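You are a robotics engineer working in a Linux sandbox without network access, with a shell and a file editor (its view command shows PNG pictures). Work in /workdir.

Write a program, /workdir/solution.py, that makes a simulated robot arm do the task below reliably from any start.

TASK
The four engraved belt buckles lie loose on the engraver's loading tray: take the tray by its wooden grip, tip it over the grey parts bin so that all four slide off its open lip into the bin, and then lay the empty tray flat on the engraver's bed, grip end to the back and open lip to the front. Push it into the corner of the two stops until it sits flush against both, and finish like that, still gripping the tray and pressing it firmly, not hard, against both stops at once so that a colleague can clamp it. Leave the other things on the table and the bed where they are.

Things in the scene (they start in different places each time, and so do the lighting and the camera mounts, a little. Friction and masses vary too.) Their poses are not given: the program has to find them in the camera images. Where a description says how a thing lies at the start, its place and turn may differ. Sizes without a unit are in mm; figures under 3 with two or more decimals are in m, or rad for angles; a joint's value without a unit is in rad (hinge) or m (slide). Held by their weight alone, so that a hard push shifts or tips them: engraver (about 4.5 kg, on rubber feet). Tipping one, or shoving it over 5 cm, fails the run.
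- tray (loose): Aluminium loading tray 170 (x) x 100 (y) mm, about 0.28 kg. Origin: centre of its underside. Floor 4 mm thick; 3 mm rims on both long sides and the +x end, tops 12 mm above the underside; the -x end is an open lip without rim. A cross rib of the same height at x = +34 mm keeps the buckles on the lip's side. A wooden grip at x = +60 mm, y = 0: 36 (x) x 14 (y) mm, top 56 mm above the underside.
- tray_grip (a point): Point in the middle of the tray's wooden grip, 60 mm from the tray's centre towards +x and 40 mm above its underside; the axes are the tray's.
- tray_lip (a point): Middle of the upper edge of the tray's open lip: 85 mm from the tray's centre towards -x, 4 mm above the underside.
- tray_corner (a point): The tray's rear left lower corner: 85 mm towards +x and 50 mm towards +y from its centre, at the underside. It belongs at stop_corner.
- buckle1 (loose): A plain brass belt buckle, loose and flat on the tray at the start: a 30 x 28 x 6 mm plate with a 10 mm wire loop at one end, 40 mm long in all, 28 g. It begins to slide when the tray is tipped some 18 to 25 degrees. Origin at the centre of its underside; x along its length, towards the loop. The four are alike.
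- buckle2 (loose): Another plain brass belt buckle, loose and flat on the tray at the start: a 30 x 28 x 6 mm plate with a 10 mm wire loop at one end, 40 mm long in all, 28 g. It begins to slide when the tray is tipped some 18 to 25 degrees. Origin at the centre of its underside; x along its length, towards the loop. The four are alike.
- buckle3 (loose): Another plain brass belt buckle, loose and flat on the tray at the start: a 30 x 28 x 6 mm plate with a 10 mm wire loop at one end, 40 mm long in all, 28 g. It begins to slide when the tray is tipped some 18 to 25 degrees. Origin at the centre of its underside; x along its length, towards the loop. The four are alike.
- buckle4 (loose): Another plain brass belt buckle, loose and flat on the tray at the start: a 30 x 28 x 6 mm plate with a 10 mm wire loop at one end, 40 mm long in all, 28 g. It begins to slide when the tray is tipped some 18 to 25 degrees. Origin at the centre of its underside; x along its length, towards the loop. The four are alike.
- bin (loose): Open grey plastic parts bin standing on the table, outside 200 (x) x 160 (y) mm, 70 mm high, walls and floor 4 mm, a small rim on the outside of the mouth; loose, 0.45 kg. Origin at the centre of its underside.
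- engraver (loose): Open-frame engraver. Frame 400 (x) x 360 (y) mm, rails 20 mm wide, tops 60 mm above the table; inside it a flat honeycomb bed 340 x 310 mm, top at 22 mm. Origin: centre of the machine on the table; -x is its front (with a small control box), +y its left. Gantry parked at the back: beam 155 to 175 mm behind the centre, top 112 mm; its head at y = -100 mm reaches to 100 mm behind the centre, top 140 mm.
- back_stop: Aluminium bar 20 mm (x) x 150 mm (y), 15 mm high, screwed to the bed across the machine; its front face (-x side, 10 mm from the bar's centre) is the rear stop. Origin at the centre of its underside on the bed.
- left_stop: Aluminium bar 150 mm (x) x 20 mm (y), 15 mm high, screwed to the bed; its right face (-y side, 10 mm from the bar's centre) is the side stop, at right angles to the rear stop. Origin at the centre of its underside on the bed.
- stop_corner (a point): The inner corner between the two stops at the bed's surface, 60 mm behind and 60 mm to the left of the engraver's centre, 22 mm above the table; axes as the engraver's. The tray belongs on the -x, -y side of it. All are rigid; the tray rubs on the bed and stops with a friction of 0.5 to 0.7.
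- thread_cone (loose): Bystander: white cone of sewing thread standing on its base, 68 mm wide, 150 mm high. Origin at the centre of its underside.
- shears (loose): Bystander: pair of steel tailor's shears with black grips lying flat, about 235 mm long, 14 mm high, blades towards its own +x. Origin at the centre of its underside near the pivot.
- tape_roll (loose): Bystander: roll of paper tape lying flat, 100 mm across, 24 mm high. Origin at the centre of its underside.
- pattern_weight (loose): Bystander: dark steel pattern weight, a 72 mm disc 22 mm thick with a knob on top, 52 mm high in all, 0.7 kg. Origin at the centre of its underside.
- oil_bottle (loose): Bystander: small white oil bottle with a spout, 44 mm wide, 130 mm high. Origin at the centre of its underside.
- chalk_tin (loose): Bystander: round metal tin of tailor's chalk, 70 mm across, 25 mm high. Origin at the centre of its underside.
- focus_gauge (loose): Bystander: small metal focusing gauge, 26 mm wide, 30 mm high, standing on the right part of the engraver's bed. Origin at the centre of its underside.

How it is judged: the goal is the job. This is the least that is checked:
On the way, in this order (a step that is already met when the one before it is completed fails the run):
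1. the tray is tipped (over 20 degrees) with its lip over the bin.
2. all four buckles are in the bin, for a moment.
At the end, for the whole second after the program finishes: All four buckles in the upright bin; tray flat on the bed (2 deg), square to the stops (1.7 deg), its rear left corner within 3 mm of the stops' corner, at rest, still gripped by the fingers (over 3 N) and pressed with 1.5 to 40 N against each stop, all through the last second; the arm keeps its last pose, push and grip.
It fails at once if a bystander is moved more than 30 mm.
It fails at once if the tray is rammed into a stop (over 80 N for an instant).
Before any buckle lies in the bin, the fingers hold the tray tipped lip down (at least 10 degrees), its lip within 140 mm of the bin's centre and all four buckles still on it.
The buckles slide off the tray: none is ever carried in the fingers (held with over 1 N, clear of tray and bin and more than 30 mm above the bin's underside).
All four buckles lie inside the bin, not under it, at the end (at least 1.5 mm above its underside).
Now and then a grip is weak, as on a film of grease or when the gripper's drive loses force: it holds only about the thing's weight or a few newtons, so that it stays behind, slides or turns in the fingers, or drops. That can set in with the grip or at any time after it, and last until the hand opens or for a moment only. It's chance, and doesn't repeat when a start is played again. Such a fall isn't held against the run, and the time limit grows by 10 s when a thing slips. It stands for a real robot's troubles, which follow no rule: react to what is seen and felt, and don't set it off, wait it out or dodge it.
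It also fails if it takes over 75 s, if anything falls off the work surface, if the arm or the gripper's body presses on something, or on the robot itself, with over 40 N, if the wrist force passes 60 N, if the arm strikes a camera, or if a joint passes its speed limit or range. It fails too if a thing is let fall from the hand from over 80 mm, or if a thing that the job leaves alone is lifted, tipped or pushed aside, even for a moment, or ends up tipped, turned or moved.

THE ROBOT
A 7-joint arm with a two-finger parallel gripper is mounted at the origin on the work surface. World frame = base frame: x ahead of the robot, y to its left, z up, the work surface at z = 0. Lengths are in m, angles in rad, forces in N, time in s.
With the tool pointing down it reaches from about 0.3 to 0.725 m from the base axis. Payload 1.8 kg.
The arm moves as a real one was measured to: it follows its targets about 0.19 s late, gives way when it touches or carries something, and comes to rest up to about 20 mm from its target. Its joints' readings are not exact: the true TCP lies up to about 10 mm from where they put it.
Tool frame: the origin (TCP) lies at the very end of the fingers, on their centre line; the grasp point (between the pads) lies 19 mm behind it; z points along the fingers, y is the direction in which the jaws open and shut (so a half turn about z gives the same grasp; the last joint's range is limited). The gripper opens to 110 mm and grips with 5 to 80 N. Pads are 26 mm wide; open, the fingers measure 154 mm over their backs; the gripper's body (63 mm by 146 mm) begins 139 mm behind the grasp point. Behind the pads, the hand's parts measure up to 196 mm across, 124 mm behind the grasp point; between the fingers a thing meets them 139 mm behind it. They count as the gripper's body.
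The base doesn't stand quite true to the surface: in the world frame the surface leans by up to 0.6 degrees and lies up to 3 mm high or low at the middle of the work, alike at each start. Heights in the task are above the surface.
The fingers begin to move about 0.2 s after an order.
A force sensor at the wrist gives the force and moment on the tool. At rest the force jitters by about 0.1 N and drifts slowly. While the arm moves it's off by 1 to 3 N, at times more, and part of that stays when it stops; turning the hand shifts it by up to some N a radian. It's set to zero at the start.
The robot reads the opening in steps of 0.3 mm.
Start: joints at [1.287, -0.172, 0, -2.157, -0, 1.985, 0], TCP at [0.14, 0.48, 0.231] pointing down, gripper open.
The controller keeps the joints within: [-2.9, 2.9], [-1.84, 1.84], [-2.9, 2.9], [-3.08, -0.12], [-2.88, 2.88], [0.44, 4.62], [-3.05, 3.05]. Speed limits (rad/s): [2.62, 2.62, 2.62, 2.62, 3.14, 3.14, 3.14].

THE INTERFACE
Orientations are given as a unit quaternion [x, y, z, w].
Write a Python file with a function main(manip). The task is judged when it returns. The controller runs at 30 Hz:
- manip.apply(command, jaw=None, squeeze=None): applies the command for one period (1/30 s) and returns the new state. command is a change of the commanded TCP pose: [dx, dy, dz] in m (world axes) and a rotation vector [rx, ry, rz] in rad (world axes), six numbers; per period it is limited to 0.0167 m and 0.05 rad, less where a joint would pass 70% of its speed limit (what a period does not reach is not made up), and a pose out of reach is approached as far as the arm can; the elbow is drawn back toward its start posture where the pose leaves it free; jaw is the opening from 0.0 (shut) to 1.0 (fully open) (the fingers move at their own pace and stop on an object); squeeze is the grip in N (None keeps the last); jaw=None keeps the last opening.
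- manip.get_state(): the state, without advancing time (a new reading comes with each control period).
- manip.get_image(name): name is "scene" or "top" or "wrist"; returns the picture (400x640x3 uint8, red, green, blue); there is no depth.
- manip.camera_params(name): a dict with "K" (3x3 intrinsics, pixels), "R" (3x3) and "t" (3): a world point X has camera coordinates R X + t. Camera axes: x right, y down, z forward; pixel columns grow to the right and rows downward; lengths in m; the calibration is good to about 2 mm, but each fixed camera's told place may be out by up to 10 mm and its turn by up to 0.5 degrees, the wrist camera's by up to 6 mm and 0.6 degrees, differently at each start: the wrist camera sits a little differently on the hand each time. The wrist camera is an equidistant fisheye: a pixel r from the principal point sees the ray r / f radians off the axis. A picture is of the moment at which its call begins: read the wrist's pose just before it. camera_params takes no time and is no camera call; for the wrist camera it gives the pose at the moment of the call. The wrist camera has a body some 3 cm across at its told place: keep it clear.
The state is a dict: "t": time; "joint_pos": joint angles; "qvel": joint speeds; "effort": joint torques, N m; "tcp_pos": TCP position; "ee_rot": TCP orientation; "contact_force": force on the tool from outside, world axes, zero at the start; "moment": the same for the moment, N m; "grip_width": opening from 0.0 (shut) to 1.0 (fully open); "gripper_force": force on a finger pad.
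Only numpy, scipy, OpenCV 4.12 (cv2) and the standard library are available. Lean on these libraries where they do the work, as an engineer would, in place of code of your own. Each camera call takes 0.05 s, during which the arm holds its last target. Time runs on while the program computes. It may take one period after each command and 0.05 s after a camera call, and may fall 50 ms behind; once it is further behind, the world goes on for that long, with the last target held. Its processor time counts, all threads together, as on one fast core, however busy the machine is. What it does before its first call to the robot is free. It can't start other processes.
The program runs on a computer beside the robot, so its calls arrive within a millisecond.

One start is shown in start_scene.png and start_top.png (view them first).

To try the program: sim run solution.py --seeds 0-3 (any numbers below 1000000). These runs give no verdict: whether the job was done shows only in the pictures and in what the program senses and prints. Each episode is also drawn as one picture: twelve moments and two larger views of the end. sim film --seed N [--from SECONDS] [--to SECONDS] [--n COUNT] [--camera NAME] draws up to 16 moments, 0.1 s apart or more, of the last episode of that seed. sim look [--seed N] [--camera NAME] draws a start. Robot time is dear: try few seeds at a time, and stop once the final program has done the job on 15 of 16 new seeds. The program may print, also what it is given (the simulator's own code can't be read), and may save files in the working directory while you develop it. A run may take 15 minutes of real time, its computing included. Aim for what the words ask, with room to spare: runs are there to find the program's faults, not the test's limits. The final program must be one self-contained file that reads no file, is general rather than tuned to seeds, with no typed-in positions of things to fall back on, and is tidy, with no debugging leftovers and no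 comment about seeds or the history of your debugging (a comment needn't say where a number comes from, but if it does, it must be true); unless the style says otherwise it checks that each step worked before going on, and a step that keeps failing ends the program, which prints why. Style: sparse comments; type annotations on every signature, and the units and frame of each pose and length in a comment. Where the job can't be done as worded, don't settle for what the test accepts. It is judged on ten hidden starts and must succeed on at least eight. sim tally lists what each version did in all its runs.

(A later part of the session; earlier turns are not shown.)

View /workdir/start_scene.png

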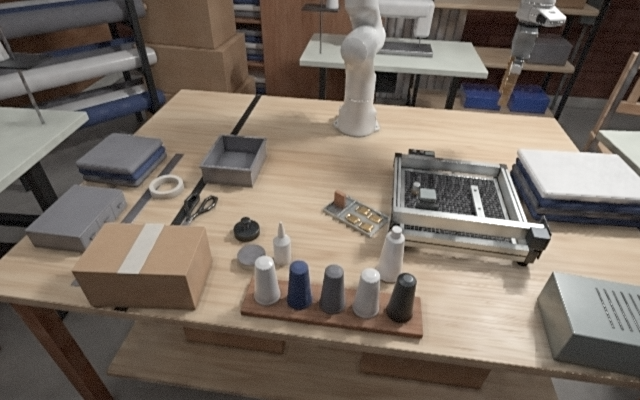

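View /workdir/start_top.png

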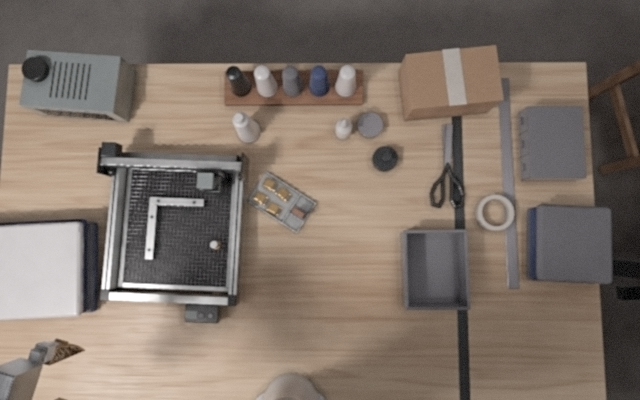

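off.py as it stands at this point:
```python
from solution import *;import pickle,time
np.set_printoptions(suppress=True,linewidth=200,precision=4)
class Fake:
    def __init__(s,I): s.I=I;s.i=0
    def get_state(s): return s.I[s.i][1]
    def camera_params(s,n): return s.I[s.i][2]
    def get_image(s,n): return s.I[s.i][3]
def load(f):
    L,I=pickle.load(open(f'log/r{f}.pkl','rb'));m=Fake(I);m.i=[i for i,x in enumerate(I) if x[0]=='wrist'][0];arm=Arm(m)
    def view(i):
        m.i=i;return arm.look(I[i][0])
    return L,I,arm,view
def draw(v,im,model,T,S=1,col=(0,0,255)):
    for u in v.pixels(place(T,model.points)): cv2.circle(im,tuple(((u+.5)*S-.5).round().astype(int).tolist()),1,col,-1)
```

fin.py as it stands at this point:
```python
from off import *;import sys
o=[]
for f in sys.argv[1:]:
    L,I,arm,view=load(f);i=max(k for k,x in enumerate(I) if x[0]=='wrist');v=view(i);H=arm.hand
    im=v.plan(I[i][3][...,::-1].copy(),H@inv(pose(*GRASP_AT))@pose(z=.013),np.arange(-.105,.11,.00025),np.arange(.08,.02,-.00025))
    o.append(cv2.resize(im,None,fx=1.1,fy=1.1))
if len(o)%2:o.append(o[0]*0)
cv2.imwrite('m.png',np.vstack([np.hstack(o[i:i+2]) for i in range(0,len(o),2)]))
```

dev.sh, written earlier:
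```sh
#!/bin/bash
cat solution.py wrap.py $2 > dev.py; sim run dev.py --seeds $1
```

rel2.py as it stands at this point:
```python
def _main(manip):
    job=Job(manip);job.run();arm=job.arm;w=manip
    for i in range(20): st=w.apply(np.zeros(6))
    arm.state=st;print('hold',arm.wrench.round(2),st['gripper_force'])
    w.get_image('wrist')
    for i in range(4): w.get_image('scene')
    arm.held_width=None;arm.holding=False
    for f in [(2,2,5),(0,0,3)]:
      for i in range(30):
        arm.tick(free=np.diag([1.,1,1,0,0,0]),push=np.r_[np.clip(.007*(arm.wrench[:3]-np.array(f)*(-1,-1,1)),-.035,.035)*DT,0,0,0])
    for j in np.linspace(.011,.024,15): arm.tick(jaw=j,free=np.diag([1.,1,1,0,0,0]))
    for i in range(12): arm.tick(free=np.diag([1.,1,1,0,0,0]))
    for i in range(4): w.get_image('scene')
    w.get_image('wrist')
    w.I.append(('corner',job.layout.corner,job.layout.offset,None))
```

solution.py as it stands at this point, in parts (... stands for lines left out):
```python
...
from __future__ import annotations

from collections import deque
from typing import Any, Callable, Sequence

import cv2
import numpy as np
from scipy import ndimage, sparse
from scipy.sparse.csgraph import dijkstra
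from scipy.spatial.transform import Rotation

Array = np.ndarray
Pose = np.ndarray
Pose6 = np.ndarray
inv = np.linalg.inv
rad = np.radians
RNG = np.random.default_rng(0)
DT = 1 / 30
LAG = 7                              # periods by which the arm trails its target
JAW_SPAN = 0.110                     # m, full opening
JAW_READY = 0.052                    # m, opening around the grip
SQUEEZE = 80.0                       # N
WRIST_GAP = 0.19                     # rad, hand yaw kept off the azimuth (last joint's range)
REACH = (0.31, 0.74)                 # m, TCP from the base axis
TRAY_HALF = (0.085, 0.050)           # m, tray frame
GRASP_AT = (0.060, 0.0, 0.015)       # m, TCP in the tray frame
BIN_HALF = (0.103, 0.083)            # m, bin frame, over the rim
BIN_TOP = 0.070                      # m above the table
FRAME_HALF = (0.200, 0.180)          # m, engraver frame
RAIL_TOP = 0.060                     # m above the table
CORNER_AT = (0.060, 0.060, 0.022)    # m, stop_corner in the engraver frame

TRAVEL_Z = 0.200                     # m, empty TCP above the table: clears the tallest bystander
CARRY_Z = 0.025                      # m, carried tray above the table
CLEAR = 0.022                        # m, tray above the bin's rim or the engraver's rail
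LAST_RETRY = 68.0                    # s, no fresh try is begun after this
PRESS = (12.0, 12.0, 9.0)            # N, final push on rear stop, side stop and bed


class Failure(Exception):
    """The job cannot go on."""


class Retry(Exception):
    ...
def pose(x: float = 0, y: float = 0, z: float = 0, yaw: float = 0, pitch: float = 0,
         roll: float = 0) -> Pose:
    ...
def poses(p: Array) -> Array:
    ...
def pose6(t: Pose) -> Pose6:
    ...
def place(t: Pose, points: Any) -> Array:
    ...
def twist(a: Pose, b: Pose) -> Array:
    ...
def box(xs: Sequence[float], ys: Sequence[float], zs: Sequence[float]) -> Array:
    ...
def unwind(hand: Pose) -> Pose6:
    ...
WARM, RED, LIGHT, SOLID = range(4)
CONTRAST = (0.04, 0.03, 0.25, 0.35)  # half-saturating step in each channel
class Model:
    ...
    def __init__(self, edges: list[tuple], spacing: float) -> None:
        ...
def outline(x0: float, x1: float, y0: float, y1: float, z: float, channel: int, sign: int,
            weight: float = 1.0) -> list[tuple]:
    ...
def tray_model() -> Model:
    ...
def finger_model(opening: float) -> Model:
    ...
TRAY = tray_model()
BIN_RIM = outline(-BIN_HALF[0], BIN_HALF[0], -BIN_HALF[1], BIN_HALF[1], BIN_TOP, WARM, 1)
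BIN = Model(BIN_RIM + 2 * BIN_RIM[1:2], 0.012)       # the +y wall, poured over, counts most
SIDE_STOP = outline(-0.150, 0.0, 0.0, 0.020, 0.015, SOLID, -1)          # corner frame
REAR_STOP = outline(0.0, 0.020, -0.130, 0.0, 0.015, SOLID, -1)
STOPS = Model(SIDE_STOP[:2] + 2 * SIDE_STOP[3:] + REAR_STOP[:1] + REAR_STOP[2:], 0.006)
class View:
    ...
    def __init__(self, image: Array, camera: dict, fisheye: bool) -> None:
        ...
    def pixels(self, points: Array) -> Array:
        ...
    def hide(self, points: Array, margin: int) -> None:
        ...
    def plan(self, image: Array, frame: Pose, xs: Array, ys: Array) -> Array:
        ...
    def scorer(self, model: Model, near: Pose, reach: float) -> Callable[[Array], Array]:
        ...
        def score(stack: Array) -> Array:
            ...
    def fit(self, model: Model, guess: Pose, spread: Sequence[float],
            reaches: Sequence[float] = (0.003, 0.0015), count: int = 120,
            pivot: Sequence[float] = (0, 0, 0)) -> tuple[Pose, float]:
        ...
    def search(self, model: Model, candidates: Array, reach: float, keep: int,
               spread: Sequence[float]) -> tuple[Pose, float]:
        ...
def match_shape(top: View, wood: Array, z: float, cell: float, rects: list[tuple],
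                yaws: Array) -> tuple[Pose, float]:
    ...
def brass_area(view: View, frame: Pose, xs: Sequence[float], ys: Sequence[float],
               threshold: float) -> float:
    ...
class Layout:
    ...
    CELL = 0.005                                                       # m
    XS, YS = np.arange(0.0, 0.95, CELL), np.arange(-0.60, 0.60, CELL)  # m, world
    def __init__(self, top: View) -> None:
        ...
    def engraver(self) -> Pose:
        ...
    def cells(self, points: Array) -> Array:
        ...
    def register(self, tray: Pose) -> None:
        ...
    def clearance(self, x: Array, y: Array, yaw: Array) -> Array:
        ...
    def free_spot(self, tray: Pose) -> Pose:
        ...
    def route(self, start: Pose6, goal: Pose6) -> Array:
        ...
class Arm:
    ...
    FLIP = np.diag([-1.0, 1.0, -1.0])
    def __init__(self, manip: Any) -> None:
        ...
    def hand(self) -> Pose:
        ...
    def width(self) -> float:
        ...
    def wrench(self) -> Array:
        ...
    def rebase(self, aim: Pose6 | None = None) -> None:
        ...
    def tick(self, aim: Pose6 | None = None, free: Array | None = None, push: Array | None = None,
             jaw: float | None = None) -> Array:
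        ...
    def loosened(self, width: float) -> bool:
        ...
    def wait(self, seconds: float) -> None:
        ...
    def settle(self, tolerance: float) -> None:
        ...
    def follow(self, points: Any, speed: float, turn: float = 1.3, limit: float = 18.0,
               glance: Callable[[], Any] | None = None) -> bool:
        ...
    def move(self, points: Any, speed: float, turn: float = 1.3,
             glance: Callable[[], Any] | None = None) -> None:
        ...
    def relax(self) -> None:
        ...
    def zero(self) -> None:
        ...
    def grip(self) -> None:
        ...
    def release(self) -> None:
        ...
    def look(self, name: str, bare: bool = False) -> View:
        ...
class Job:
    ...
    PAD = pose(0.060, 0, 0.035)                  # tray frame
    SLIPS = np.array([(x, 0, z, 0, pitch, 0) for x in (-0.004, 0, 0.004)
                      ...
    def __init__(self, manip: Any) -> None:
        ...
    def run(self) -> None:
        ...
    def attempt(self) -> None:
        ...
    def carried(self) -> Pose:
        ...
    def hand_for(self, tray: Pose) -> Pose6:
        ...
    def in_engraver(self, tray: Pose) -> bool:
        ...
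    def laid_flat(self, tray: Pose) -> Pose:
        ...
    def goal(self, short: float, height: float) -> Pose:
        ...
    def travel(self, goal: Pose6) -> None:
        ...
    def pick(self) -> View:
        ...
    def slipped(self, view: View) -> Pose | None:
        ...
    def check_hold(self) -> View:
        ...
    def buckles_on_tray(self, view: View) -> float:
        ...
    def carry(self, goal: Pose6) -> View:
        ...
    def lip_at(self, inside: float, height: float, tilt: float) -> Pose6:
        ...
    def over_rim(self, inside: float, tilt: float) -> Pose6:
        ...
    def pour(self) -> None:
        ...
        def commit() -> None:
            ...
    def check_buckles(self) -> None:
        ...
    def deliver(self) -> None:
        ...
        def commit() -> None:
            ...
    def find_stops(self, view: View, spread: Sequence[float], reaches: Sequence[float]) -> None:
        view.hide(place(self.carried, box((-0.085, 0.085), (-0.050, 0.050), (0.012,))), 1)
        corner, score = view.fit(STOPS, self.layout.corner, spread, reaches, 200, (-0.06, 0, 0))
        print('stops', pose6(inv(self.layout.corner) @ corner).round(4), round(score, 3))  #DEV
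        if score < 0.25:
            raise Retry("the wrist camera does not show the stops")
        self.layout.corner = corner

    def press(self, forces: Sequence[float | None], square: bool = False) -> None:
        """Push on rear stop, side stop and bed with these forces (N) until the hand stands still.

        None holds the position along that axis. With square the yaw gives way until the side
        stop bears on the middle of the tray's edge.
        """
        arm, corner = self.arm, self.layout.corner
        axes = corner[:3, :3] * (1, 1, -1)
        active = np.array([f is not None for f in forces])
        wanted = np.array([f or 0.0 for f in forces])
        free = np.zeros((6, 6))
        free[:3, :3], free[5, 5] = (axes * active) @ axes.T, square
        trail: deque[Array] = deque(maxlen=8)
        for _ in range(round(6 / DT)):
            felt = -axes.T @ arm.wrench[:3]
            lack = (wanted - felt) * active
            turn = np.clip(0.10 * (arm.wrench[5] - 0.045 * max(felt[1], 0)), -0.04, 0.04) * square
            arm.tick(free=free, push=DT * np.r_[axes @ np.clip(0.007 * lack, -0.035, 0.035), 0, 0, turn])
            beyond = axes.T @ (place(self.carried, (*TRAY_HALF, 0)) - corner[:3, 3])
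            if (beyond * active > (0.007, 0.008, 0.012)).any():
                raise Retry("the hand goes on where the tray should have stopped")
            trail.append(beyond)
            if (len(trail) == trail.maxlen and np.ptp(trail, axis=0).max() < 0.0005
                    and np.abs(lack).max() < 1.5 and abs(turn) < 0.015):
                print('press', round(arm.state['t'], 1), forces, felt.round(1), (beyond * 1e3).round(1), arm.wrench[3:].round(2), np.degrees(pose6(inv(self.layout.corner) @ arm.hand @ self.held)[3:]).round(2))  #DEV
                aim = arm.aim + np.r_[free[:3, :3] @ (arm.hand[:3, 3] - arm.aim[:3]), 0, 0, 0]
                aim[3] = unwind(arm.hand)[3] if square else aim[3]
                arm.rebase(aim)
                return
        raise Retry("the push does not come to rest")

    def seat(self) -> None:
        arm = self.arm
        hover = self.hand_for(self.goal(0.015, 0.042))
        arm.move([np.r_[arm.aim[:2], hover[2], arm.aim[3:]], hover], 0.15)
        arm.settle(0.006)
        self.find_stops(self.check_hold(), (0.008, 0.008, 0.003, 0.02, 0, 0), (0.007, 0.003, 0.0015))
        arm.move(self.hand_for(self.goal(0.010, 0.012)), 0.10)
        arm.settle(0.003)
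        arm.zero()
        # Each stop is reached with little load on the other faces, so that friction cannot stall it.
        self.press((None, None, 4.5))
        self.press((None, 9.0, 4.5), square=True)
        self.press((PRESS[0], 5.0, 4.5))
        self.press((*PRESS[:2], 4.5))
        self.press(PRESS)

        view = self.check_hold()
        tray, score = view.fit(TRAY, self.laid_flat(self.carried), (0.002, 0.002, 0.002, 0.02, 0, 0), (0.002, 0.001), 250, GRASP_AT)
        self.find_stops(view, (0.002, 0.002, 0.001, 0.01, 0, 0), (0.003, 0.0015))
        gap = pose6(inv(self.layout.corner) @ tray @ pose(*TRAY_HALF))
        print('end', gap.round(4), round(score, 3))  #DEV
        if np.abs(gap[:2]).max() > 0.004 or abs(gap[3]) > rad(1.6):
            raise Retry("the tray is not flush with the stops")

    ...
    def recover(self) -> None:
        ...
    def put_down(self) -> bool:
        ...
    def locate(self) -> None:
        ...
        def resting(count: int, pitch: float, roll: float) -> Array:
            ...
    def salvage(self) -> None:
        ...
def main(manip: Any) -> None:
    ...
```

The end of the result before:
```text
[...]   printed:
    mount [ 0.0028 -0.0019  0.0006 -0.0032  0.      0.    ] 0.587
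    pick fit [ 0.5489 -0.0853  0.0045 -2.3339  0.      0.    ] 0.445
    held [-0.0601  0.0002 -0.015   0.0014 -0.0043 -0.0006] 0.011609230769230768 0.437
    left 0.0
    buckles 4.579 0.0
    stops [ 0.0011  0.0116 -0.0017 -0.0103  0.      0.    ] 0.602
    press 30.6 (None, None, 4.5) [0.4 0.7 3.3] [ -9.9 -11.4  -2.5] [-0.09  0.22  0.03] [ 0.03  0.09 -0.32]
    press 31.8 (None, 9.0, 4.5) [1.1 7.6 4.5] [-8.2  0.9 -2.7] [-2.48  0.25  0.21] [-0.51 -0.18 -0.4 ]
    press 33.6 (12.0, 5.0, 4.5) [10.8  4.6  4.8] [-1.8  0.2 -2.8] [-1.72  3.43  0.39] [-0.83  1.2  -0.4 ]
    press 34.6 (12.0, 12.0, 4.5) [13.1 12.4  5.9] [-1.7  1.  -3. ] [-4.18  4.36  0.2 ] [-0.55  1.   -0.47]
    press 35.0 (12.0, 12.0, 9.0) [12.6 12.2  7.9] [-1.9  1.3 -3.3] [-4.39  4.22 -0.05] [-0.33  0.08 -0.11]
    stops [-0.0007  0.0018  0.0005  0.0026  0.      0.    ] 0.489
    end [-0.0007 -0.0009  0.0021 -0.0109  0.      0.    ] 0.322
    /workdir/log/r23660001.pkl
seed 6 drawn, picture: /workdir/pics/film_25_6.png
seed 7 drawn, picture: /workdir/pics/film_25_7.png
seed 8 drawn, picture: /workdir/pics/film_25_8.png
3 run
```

```bash
cd /workdir; cat > flat.py <<'E'
from off import *;import sys
o=[]
for f in sys.argv[1:]:
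    L,I=pickle.load(open(f'log/r{f}.pkl','rb'));C=pose(*-I[-1][2])@I[-1][1];S=[x for x in I if x[0]=='scene'][-8:]
    A,B=[np.mean([x[3] for x in s],0).astype('f4') for s in (S[:4],S[4:])];v=View(S[0][3],S[0][2],False)
    c=v.pixels(place(C,[-.1,-.05,0])).astype(int);print(v.pixels(place(C,[[-.17,-.1,0],[-.17,-.1,.001]])))
    cr=lambda a:cv2.resize(a[c[1]-30:c[1]+30,c[0]-40:c[0]+40,::-1],None,fx=7,fy=7,interpolation=cv2.INTER_CUBIC)
    o.append(np.hstack([cr(A),cr(B),cr(128+3*(A-B))]).clip(0,255).astype('u1'))
cv2.imwrite('m.png',np.vstack(o))
E
python3 flat.py 23647518 23651306 23660001
```

View /workdir/m.png

```text
[[439.7126 185.9229]
 [439.7764 185.6711]]
[[442.534  178.5895]
 [442.591  178.325 ]]
[[449.6844 180.0188]
 [449.7477 179.7647]]
```

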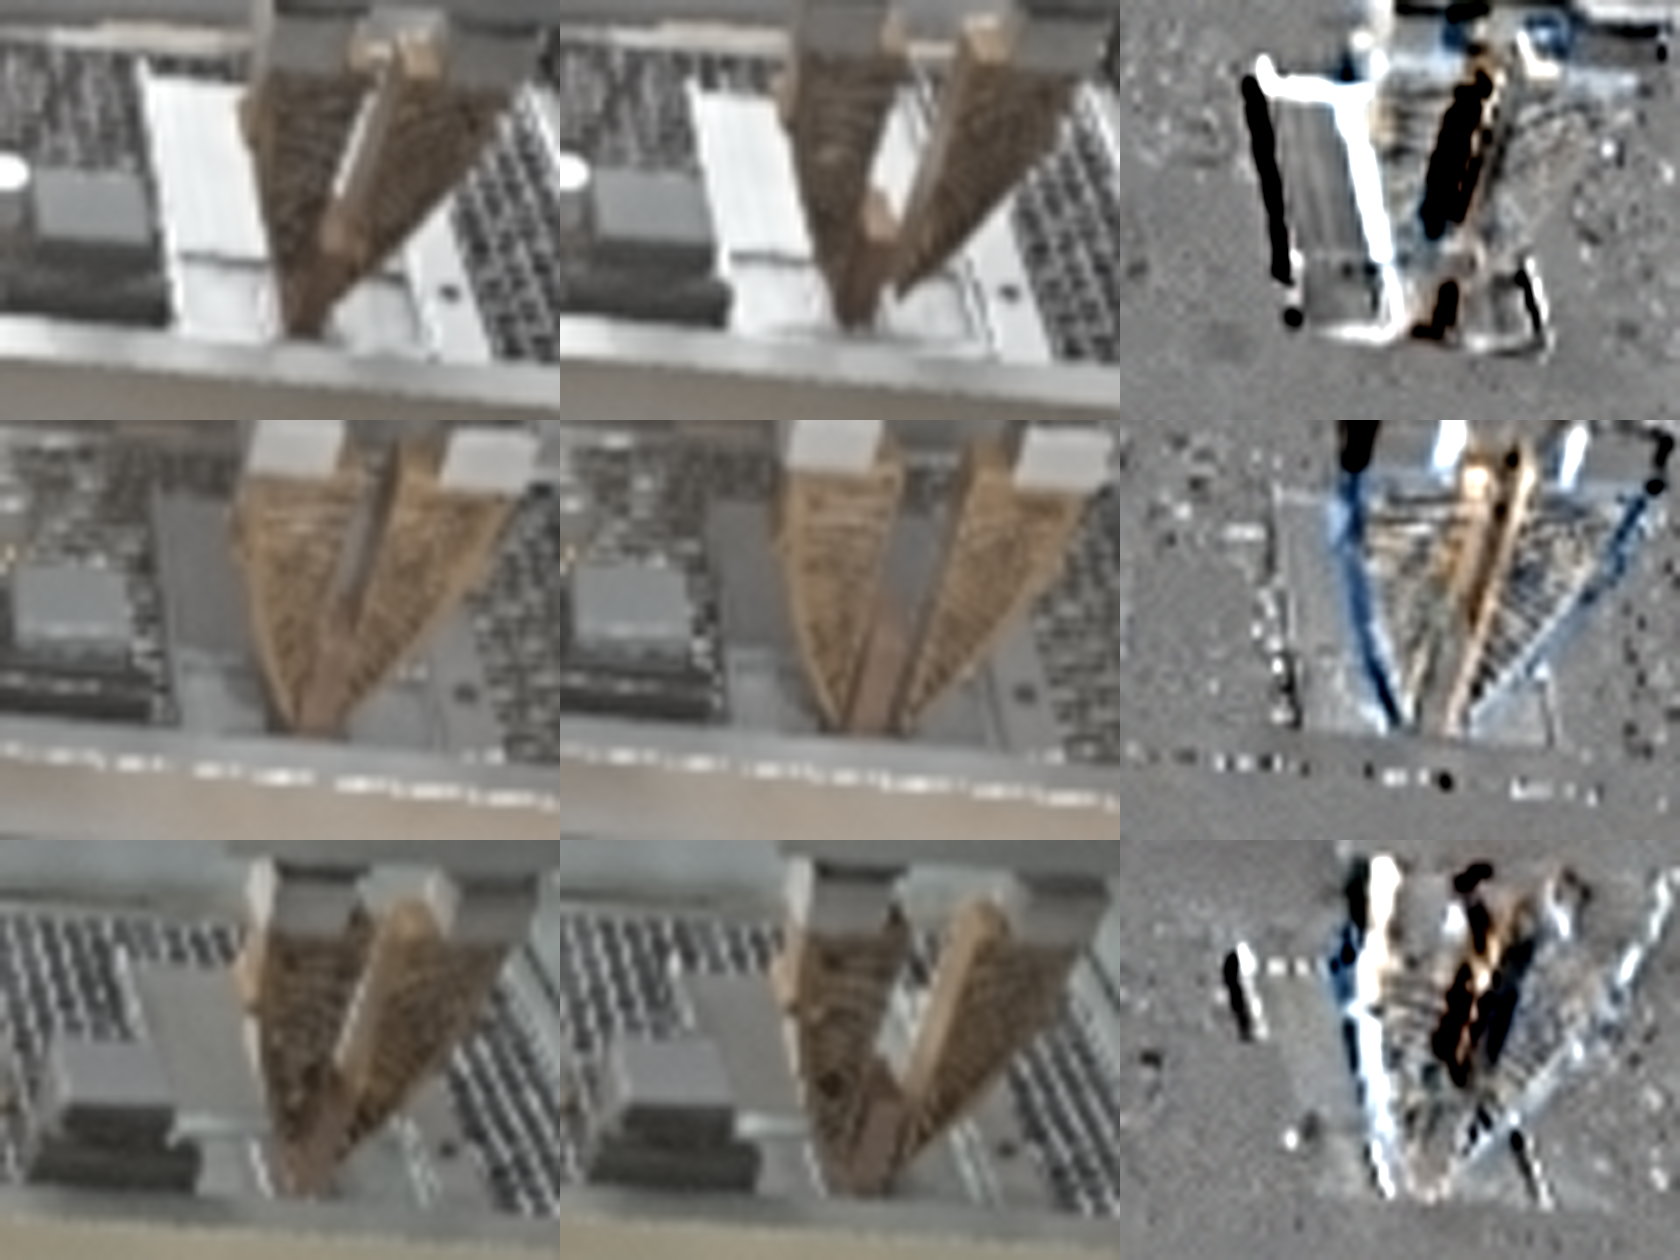

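```bash
cd /workdir; python3 - <<'E'
s=open('solution.py').read()
def rep(a,b,n=1):
    global s
    assert s.count(a)>=1,a
    s=s.replace(a,b)
a=s.index("    def press(");b=s.index("    def seat(")
s=s[:a]+'''    def press(self, forces: Sequence[float | None], give: Sequence[bool] = (False,) * 3,
              steady: float = 0.03) -> None:
        """Push on rear stop, side stop and bed with these forces (N) until the hand stands still.

        None holds the position along that axis. About the corner frame's axes marked in give, the
        hand turns until the load bears on the middle of the tray; about the others it is held, at
        the end to within steady (rad).
        """
        arm, corner = self.arm, self.layout.corner
        axes = corner[:3, :3] * (1, 1, -1)
        active = np.array([f is not None for f in forces])
        wanted = np.array([f or 0.0 for f in forces])
        free = block_diag((axes * active) @ axes.T, (axes * give) @ axes.T)
        trail: deque[Array] = deque(maxlen=8)
        for n in range(round(7 / DT)):
            force, moment = np.split(arm.wrench, 2)
            lack = (wanted + axes.T @ force) * active
            lever = place(self.carried, (0.015, 0, 0)) - place(arm.hand, SENSOR_AT)
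            torque = free[3:, 3:] @ (moment - np.cross(lever, force))
            error = arm.tick(free=free, push=DT * np.r_[axes @ np.clip(0.007 * lack, -0.035, 0.035),
                                                        np.clip(0.10 * torque, -0.04, 0.04)])
            beyond = axes.T @ (place(self.carried, (*TRAY_HALF, 0)) - corner[:3, 3])
            if (beyond * active > (0.007, 0.008, 0.012)).any():
                raise Retry("the hand goes on where the tray should have stopped")
            trail.append(beyond)
            patience = max(1.0, n * DT - 2.5)
            if (len(trail) == trail.maxlen and np.ptp(trail, axis=0).max() < 0.0005
                    and np.abs(lack).max() < 1.5 and np.abs(torque).max() < 0.12 * patience
                    and np.abs(error[3:5]).max() < steady * patience):
                print('press', round(arm.state['t'], 1), forces, (-axes.T @ force).round(1), (beyond * 1e3).round(1), (moment - np.cross(lever, force)).round(2), np.degrees(pose6(inv(self.layout.corner) @ arm.hand @ self.held)[3:]).round(2))  #DEV
                aim = pose(*arm.aim)
                given = free @ twist(aim, arm.hand)
                aim[:3, 3] += given[:3]
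                aim[:3, :3] = Rotation.from_rotvec(given[3:]).as_matrix() @ aim[:3, :3]
                arm.rebase(unwind(aim))
                return
        raise Retry("the push does not come to rest")

'''+s[b:]
rep('''        self.press((None, None, 4.5))
        self.press((None, 9.0, 4.5), square=True)
        self.press((PRESS[0], 5.0, 4.5))
        self.press((*PRESS[:2], 4.5))
        self.press(PRESS)
''','''        self.press((None, None, 10.0), give=(True, True, False))
        self.press((None, 10.0, 5.0), give=(False, False, True))
        self.press((PRESS[0], 5.0, 5.0))
        self.press(PRESS, steady=0.006)
''')
rep("PRESS = (12.0, 12.0, 9.0) ","PRESS = (13.0, 13.0, 8.0) ")
rep("from scipy.sparse.csgraph","from scipy.linalg import block_diag\nfrom scipy.sparse.csgraph")
rep('''REACH = (''','''SENSOR_AT = (0.0, 0.0, 0.34)         # m, hand frame: the point the wrist moment is taken about
REACH = (''')
open('solution.py','w').write(s)
s=open('rel2.py').read()
a=s.index("    for f in");b=s.index("    for i in range(4): w.get_image('scene')",a)
s=s[:a]+'''    for f in [(3,3,5)]:
      for i in range(45):
        arm.tick(free=np.diag([1.,1,1,0,0,0]),push=np.r_[np.clip(.007*(arm.wrench[:3]-np.array(f)*(-1,-1,1)),-.035,.035)*DT,0,0,0])
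    arm.rebase()
    for j in np.linspace(.011,.018,10): arm.tick(jaw=j)
    arm.wait(.4)
'''+s[b:]
s=s.replace("print('hold'","print('final'")
open('rel2.py','w').write(s)
E
./dev.sh 6,9,10,11 rel2.py | grep -v "   hold" | tee out.txt; python3 flat.py $(grep -o 'r[0-9]*.pkl' out.txt | tr -dc '0-9\n') >/dev/null
```

View /workdir/m.png

```text
seed 6: ran (45.47 s, 1.53 s of it while the program computed)
  peaks (forces smoothed over 0.04 s; joint_speed as a share of its limit): {'wrist_N': 20.34, 'joint_speed': 0.43}
  printed:
    mount [0.0016 0.0016 0.0044 0.004  0.     0.    ] 0.554
    pick fit [ 0.6028 -0.0238  0.0067  2.2936  0.      0.    ] 0.467
    held [-0.0589  0.0003 -0.0132 -0.004   0.0074  0.0048] 0.011609230769230768 0.5
    left 0.0
    buckles 4.531999999999999 0.0
    stops [ 0.0043  0.0044  0.0002 -0.0207  0.      0.    ] 0.542
    press 33.4 (None, None, 10.0) [-1.5 -3.1  9.8] [-7.8 -8.5 -0.9] [0.14 0.   0.01] [-0.04 -2.71  0.38]
    press 36.6 (None, 10.0, 5.0) [ 5.  10.8  6.2] [-4.5  2.6 -1.8] [ 0.19 -0.16  0.1 ] [-1.11 -2.74 -0.07]
    press 37.6 (13.0, 5.0, 5.0) [11.8  5.6  6.3] [-0.6  2.2 -2.1] [-0.12 -0.3   0.33] [-1.29 -2.76  0.76]
    press 40.4 (13.0, 13.0, 8.0) [13.2 12.8  7.9] [-0.8  2.8 -1.9] [ 0.4  -0.29 -0.25] [-0.95 -2.44  0.12]
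    stops [-0.0003  0.0027 -0.0003  0.0016  0.      0.    ] 0.453
    end [-0.0003 -0.0005 -0.0032 -0.0183  0.      0.    ] 0.348
    final [-12.66 -12.33   7.88  -4.18   4.53   0.07] 80.01372861326672
    /workdir/log/r23800158.pkl
seed 9: ran (44.38 s, 1.78 s of it while the program computed)
  peaks (forces smoothed over 0.04 s; joint_speed as a share of its limit): {'wrist_N': 21.73, 'joint_speed': 0.46}
  printed:
    mount [0.0007 0.0025 0.0009 0.003  0.     0.    ] 0.453
    pick fit [ 0.5145 -0.1317  0.0035 -0.1164  0.      0.    ] 0.379
    held [-0.0626  0.0007 -0.0131 -0.0118  0.0049 -0.0063] 0.011609230769230768 0.402
    left 0.0
    buckles 3.955 0.0
    stops [ 0.0011  0.0051  0.0009 -0.0172  0.      0.    ] 0.548
    press 33.7 (None, None, 10.0) [ 4.   2.2 11.4] [-9.1 -9.9  1.7] [-0.02 -0.05  0.02] [-0.24  0.1  -0.31]
    press 36.5 (None, 10.0, 5.0) [3.  9.8 5.3] [-9.8  0.4  1.4] [ 0.32  0.08 -0.11] [-1.13  0.06 -0.63]
    press 37.8 (13.0, 5.0, 5.0) [11.6  5.2  5.7] [-0.8 -0.4  1.6] [ 0.19 -0.7   0.33] [-1.53  1.36 -0.48]
    press 39.6 (13.0, 13.0, 8.0) [14.1 12.7  7.9] [-0.9  0.6  1.2] [ 0.4  -0.59 -0.61] [-0.96  0.25 -0.5 ]
    stops [-0.0007  0.0015  0.0001  0.0022  0.      0.    ] 0.406
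    end [ 0.     -0.0014 -0.0026 -0.0144  0.      0.    ] 0.325
    final [-12.17 -12.18   8.05  -3.96   4.8   -0.03] 79.99772309936816
    /workdir/log/r23810272.pkl
seed 10: ran (47.65 s, 1.65 s of it while the program computed)
  peaks (forces smoothed over 0.04 s; joint_speed as a share of its limit): {'wrist_N': 20.98, 'joint_speed': 0.46}
  printed:
    mount [ 0.0039 -0.0036  0.0008 -0.001   0.      0.    ] 0.488
    pick fit [ 0.5945 -0.1074 -0.0004 -0.3789  0.      0.    ] 0.384
    held [-0.0617 -0.0008 -0.0164 -0.0018  0.0005  0.0017] 0.011609230769230768 0.421
    left 0.0
    buckles 4.817 0.0
    stops [-0.0011  0.0075  0.0004 -0.0154  0.      0.    ] 0.6
    press 35.9 (None, None, 10.0) [ 0.7  2.3 10.1] [-9.3 -8.   3.1] [0.11 0.07 0.01] [0.1  0.08 0.29]
    press 38.8 (None, 10.0, 5.0) [ 1.8 10.2  5. ] [-8.8  0.9  2.8] [ 0.31 -0.27 -0.1 ] [-1.01  0.19 -0.22]
    press 40.4 (13.0, 5.0, 5.0) [11.6  5.5  5.8] [-0.3  0.2  2.6] [-0.01 -0.48  0.17] [-1.22  1.02  0.32]
    press 42.7 (13.0, 13.0, 8.0) [13.9 13.   7.9] [-0.3  1.1  2.4] [ 0.43 -0.58 -0.51] [-0.81  0.28 -0.01]
    stops [-0.0001  0.0019 -0.0001  0.0005  0.      0.    ] 0.441
    end [-0.0016 -0.0001  0.0015 -0.0095  0.      0.    ] 0.307
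    final [-13.92 -11.21   8.04  -3.66   5.06   0.09] 79.99924242736597
    /workdir/log/r23804797.pkl
seed 11: ran (45.3 s, 1.5 s of it while the program computed)
  peaks (forces smoothed over 0.04 s; joint_speed as a share of its limit): {'wrist_N': 21.02, 'joint_speed': 0.45}
  printed:
    mount [ 0.0056  0.0025 -0.0012 -0.003   0.      0.    ] 0.565
    pick fit [ 0.5796 -0.0642  0.0045  1.5817  0.      0.    ] 0.437
    held [-0.0588  0.0002 -0.0166  0.0004  0.0025  0.0017] 0.011609230769230768 0.451
    left 0.0
    buckles 4.38 0.0
    stops [ 0.0052  0.0026  0.0025 -0.0157  0.      0.    ] 0.601
    press 33.2 (None, None, 10.0) [-2.8 -2.9  9.6] [-6.3 -7.3  4. ] [ 0.09  0.09 -0.04] [-0.25 -2.04  0.33]
    press 36.5 (None, 10.0, 5.0) [3.7 9.4 4.7] [-3.7  2.6  2.9] [0.19 0.38 0.1 ] [-0.97 -2.37  0.01]
    press 37.5 (13.0, 5.0, 5.0) [11.6  5.4  6.3] [-1.   2.4  2.5] [-0.4  -0.34  0.04] [-0.91 -2.09  0.9 ]
    press 40.5 (13.0, 13.0, 8.0) [12.9 12.7  8.3] [-0.9  2.7  3. ] [ 0.34 -0.28 -0.29] [-0.8  -1.78 -0.04]
    stops [-0.0004  0.002   0.0004  0.003   0.      0.    ] 0.478
    end [-0.0003  0.0005 -0.006  -0.0141  0.      0.    ] 0.425
    final [-13.72 -11.74   8.3   -3.89   4.91   0.11] 80.01457860624214
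    /workdir/log/r23817631.pkl
seed 6 drawn, picture: /workdir/pics/film_29_6.png
seed 9 drawn, picture: /workdir/pics/film_29_9.png
seed 10 drawn, picture: /workdir/pics/film_29_10.png
seed 11 drawn, picture: /workdir/pics/film_29_11.png
4 run
```

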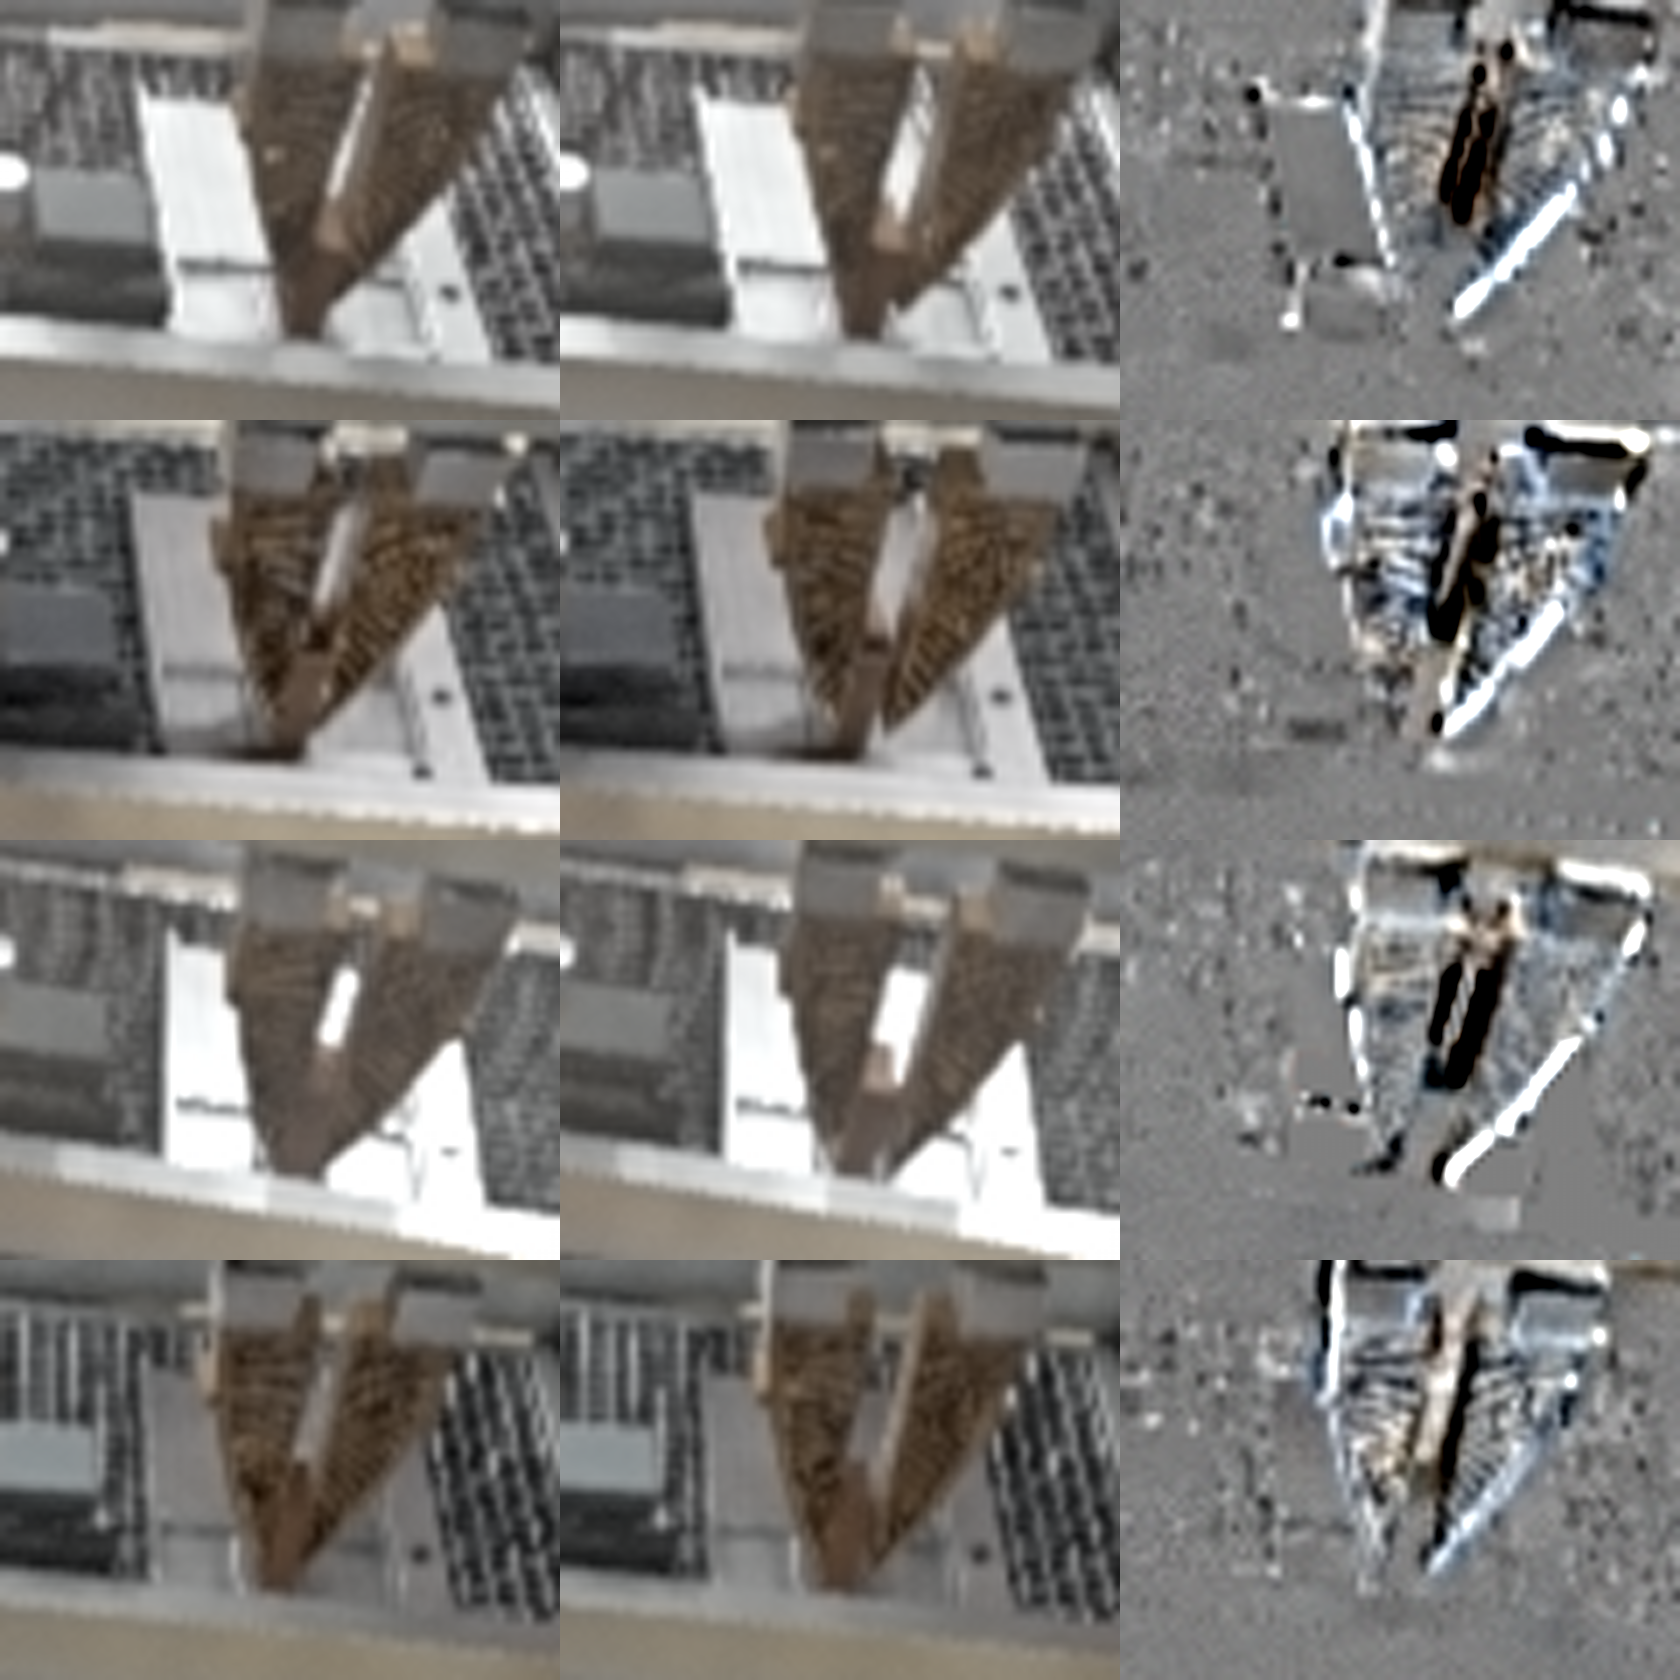

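```bash
cd /workdir; cat > fin.py <<'E'
from off import *;import sys
o=[]
for f in sys.argv[1:]:
    L,I,arm,view=load(f);C=I[-1][1];i=[k for k,x in enumerate(I) if x[0]=='wrist'][-2];v=view(i)
    im=v.plan(I[i][3][...,::-1].copy(),C@pose(z=.0135),np.arange(-.18,.0,.0002),np.arange(.026,-.012,-.0001))
    o.append(im)
if len(o)%2:o.append(o[0]*0)
cv2.imwrite('m.png',np.vstack([np.hstack(o[i:i+2]) for i in range(0,len(o),2)]))
E
python3 fin.py $(grep -o 'r[0-9]*.pkl' out.txt | tr -dc '0-9\n') >/dev/null
```

View /workdir/m.png

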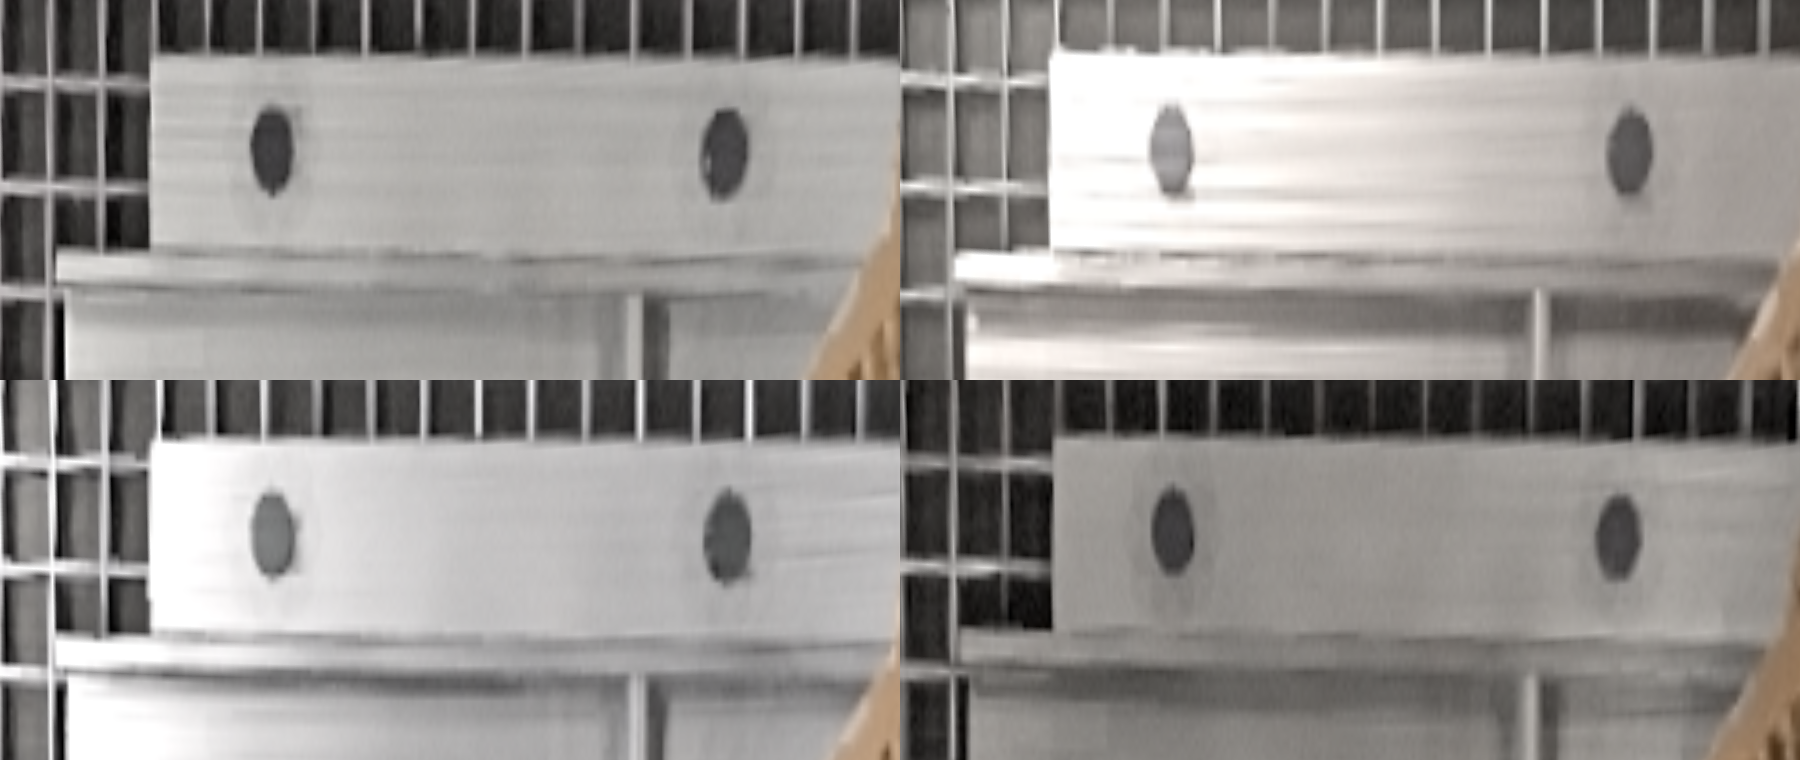

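```bash
cd /workdir; python3 - <<'E'
s=open('solution.py').read()
def rep(a,b,n=1):
    global s
    assert s.count(a)>=1,a
    s=s.replace(a,b)
rep("np.clip(0.007 * lack, -0.035, 0.035)","np.clip(0.007 * lack, -0.045, 0.045)")
rep("np.clip(0.10 * torque, -0.04, 0.04)","np.clip(0.13 * torque, -0.05, 0.05)")
rep("np.abs(torque).max() < 0.12 * patience","np.abs(torque).max() < 0.15 * patience")
rep("abs(gap[3]) > rad(1.6)","abs(gap[3]) > rad(2)")
open('solution.py','w').write(s)
E
cat > inj.py <<'E'
_S=dict(n=0,t=None,done=False)
_ch=Job.check_hold
def _check(self):
    _S['n']+=1
    if _S['n']==SPEC[0]: _S['t']=self.arm.state['t']+SPEC[1]
    return _ch(self)
Job.check_hold=_check
def _inject(w,st,jaw,sq):
    _S['on']=False
    if _S['t'] is None or st['t']<_S['t'] or _S['done']: return jaw,sq
    if 'said' not in _S: _S['said']=1;_S['w']=st['grip_width'];print('INJECT',SPEC,round(st['t'],1))
    if jaw>.2: _S['done']=True;return jaw,sq
    if SPEC[2]=='drop': return (.17 if st['t']<_S['t']+.45 else jaw),sq
    _S['on']=True
    return jaw,1.0
def _mask(st):
    if _S.get('on') and SPEC[2]=='grease' and st['grip_width']>.09: st=dict(st,grip_width=_S['w'],gripper_force=80.)
    return st
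_a,_g=_W.apply,_W.get_state
_W.apply=lambda s,*a:_mask(_a(s,*a));_W.get_state=lambda s:_mask(_g(s))
def _after(w): w.get_image('wrist');w.get_image('top')
E
cat > inj.sh <<'E'
#!/bin/bash
# seed check delay kind
(cat solution.py wrap.py; echo "SPEC=($2,$3,'$4')"; cat inj.py) > dev_$1.py; sim run dev_$1.py --seeds $1 > out_$1.txt 2>&1
E
chmod +x inj.sh; ./inj.sh 20 1 1.0 drop; ./inj.sh 21 2 0.4 grease; ./inj.sh 22 3 3.2 drop; ./inj.sh 23 6 0.5 drop; grep -hv "press\|mount\|held" out_2[0-3].txt
```

```text
seed 20: ran (51.73 s, 2.32 s of it while the program computed)
  peaks (forces smoothed over 0.04 s; joint_speed as a share of its limit): {'wrist_N': 20.56, 'joint_speed': 0.46}
  printed:
    pick fit [ 0.6156 -0.0171  0.0046  2.1076  0.      0.    ] 0.397
       hold 9.0 0.4 0.4 [0. 0. 0.]
    INJECT (1, 1.0, 'drop') 10.0
    10.2 s: the grip has given way
       hold 10.4 0.05 0.11 [ 0.004 -0.026 -1.047]
    locate [ 0.494 -0.121  0.007  1.733  0.     0.   ] 0.38 [ 0.494 -0.121  0.009  1.727  0.029 -0.027] 0.375
    pick fit [ 0.4918 -0.1184  0.0038  1.7364  0.      0.    ] 0.422
       hold 22.8 0.4 0.39 [0. 0. 0.]
       hold 24.1 0.47 0.44 [0. 0. 0.]
       hold 24.8 0.47 0.44 [0. 0. 0.]
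       hold 28.4 0.33 0.3 [ 0.     0.    -0.035]
    left 0.0
       hold 30.6 0.45 0.43 [0. 0. 0.]
       hold 35.2 0.38 0.37 [ 0.    -0.004  0.   ]
    buckles 6.5329999999999995 0.0
       hold 35.9 0.38 0.37 [ 0.     0.    -0.035]
       hold 38.8 0.25 0.24 [ 0.     0.    -0.035]
    stops [ 0.0061  0.0022  0.003  -0.0138  0.      0.    ] 0.561
       hold 50.3 0.24 0.22 [0. 0. 0.]
    stops [-0.0003  0.0019  0.0005 -0.0038  0.      0.    ] 0.449
    end [-0.0006 -0.0004 -0.0061 -0.0146  0.      0.    ] 0.34
    /workdir/log/r23934848.pkl
seed 20 drawn, picture: /workdir/pics/film_30_20.png
1 run
seed 21: ran (47.28 s, 0.72 s of it while the program computed)
  peaks (forces smoothed over 0.04 s; joint_speed as a share of its limit): {'wrist_N': 22.8, 'joint_speed': 0.46}
  printed:
    pick fit [ 0.5365 -0.1174 -0.0018 -1.2407  0.      0.    ] 0.424
       hold 9.7 0.41 0.38 [0. 0. 0.]
       hold 13.4 0.43 0.38 [0. 0. 0.]
    INJECT (2, 0.4, 'grease') 13.8
       hold 14.2 0.22 0.28 [ 0.    -0.008 -0.279]
    14.2 s: the tray has slipped in the fingers
       hold 14.4 0.13 0.31 [-0.004  0.    -0.489]
    pick fit [ 0.3398 -0.1531  0.0007  1.4718  0.      0.    ] 0.35
       hold 23.1 0.37 0.38 [ 0.004 -0.008  0.07 ]
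       hold 24.1 0.37 0.37 [0. 0. 0.]
       hold 24.8 0.35 0.35 [0. 0. 0.]
       hold 28.3 0.35 0.33 [ 0.     0.    -0.035]
    left 0.0
       hold 30.6 0.4 0.41 [ 0.004 -0.008  0.07 ]
       hold 35.0 0.42 0.42 [ 0.004 -0.008  0.07 ]
    buckles 5.41 0.0
       hold 35.6 0.42 0.42 [ 0.     0.    -0.035]
       hold 38.6 0.26 0.26 [ 0.    -0.004  0.   ]
    stops [-0.0003  0.008   0.0016 -0.014   0.      0.    ] 0.598
       hold 45.8 0.25 0.24 [ 0.    -0.004  0.   ]
    stops [-0.0006  0.0015  0.0004 -0.0004  0.      0.    ] 0.449
    end [ 0.0008 -0.0005  0.0006 -0.0126  0.      0.    ] 0.326
    /workdir/log/r24004524.pkl
seed 21 drawn, picture: /workdir/pics/film_31_21.png
1 run
seed 22: ran (60.41 s, 2.24 s of it while the program computed)
  peaks (forces smoothed over 0.04 s; joint_speed as a share of its limit): {'wrist_N': 20.4, 'joint_speed': 0.55}
  printed:
    pick fit [ 0.5175 -0.1012  0.0003  0.3883  0.      0.    ] 0.405
       hold 11.1 0.4 0.38 [0. 0. 0.]
       hold 13.2 0.48 0.45 [0. 0. 0.]
       hold 13.9 0.45 0.42 [ 0.    -0.004  0.   ]
    INJECT (3, 3.2, 'drop') 17.2
       hold 17.5 0.19 0.27 [-0.004 -0.026  0.14 ]
    left 0.0
    17.9 s: the tray has dropped from the fingers
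    locate [ 0.452 -0.205  0.005  1.797  0.     0.   ] 0.201 [ 0.444 -0.2    0.045  1.663  0.478 -0.042] 0.283
    pick fit [ 0.4446 -0.1871  0.0443  1.6701  0.4866 -0.0503] 0.424
       hold 28.4 0.41 0.42 [ 0.004 -0.008  0.105]
    pick fit [ 0.5022 -0.1048  0.0031  1.6532  0.      0.    ] 0.44
       hold 40.8 0.45 0.44 [0. 0. 0.]
       hold 45.2 0.46 0.44 [0. 0. 0.]
    buckles 5.193 0.0
       hold 45.9 0.46 0.44 [0. 0. 0.]
       hold 48.8 0.34 0.32 [0. 0. 0.]
    stops [-0.0034  0.0037  0.0018 -0.0109  0.      0.    ] 0.605
       hold 58.9 0.31 0.28 [0. 0. 0.]
    stops [-0.0008  0.0022 -0.0007 -0.0004  0.      0.    ] 0.449
    end [-0.0002  0.0002  0.0013 -0.0034  0.      0.    ] 0.321
    /workdir/log/r24090840.pkl
seed 22 drawn, picture: /workdir/pics/film_32_22.png
1 run
seed 23: ran (40.54 s, 5.86 s of it while the program computed)
  peaks (forces smoothed over 0.04 s; joint_speed as a share of its limit): {'wrist_N': 5.05, 'joint_speed': 0.46}
  printed:
    pick fit [ 0.5975 -0.0095  0.0051  2.8664  0.      0.    ] 0.447
       hold 9.2 0.45 0.43 [ 0.    0.   -0.07]
       hold 11.4 0.43 0.44 [ 0.004 -0.008  0.   ]
       hold 12.2 0.47 0.49 [ 0.004 -0.008  0.   ]
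       hold 15.7 0.36 0.39 [ 0.004 -0.008 -0.07 ]
    left 0.0
       hold 17.9 0.4 0.43 [ 0.004 -0.008 -0.07 ]
       hold 22.6 0.36 0.35 [ 0.004 -0.004 -0.07 ]
    buckles 6.4719999999999995 0.004
       hold 23.2 0.36 0.34 [ 0.004 -0.004 -0.07 ]
    INJECT (6, 0.5, 'drop') 23.8
    24.5 s: the tray has dropped from the fingers
    locate [ 0.47   0.252 -0.001 -0.011  0.     0.   ] 0.202 [ 0.366  0.174  0.05   0.099 -0.61  -0.125] 0.182
    26.3 s: the fallen tray cannot be seen
    locate [ 0.47   0.275  0.027 -0.044  0.     0.   ] 0.217 [ 0.366  0.175  0.038  0.109 -0.539 -0.091] 0.19
    29.0 s: the fallen tray cannot be seen
    locate [ 0.381  0.169  0.011 -0.013  0.     0.   ] 0.185 [ 0.376  0.174  0.049  0.054 -0.43  -0.125] 0.191
    31.9 s: the fallen tray cannot be seen
    locate [ 0.469  0.162  0.03  -0.04   0.     0.   ] 0.176 [ 0.376  0.174  0.051  0.052 -0.431 -0.121] 0.188
    35.1 s: the fallen tray cannot be seen
    locate [ 0.382  0.169  0.02  -0.03   0.     0.   ] 0.147 [ 0.432  0.18   0.086 -0.12   0.461 -0.271] 0.187
    38.1 s: the fallen tray cannot be seen
    stopped: the fallen tray cannot be seen, after six tries
    /workdir/log/r24157896.pkl
seed 23 drawn, picture: /workdir/pics/film_33_23.png
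1 run
```

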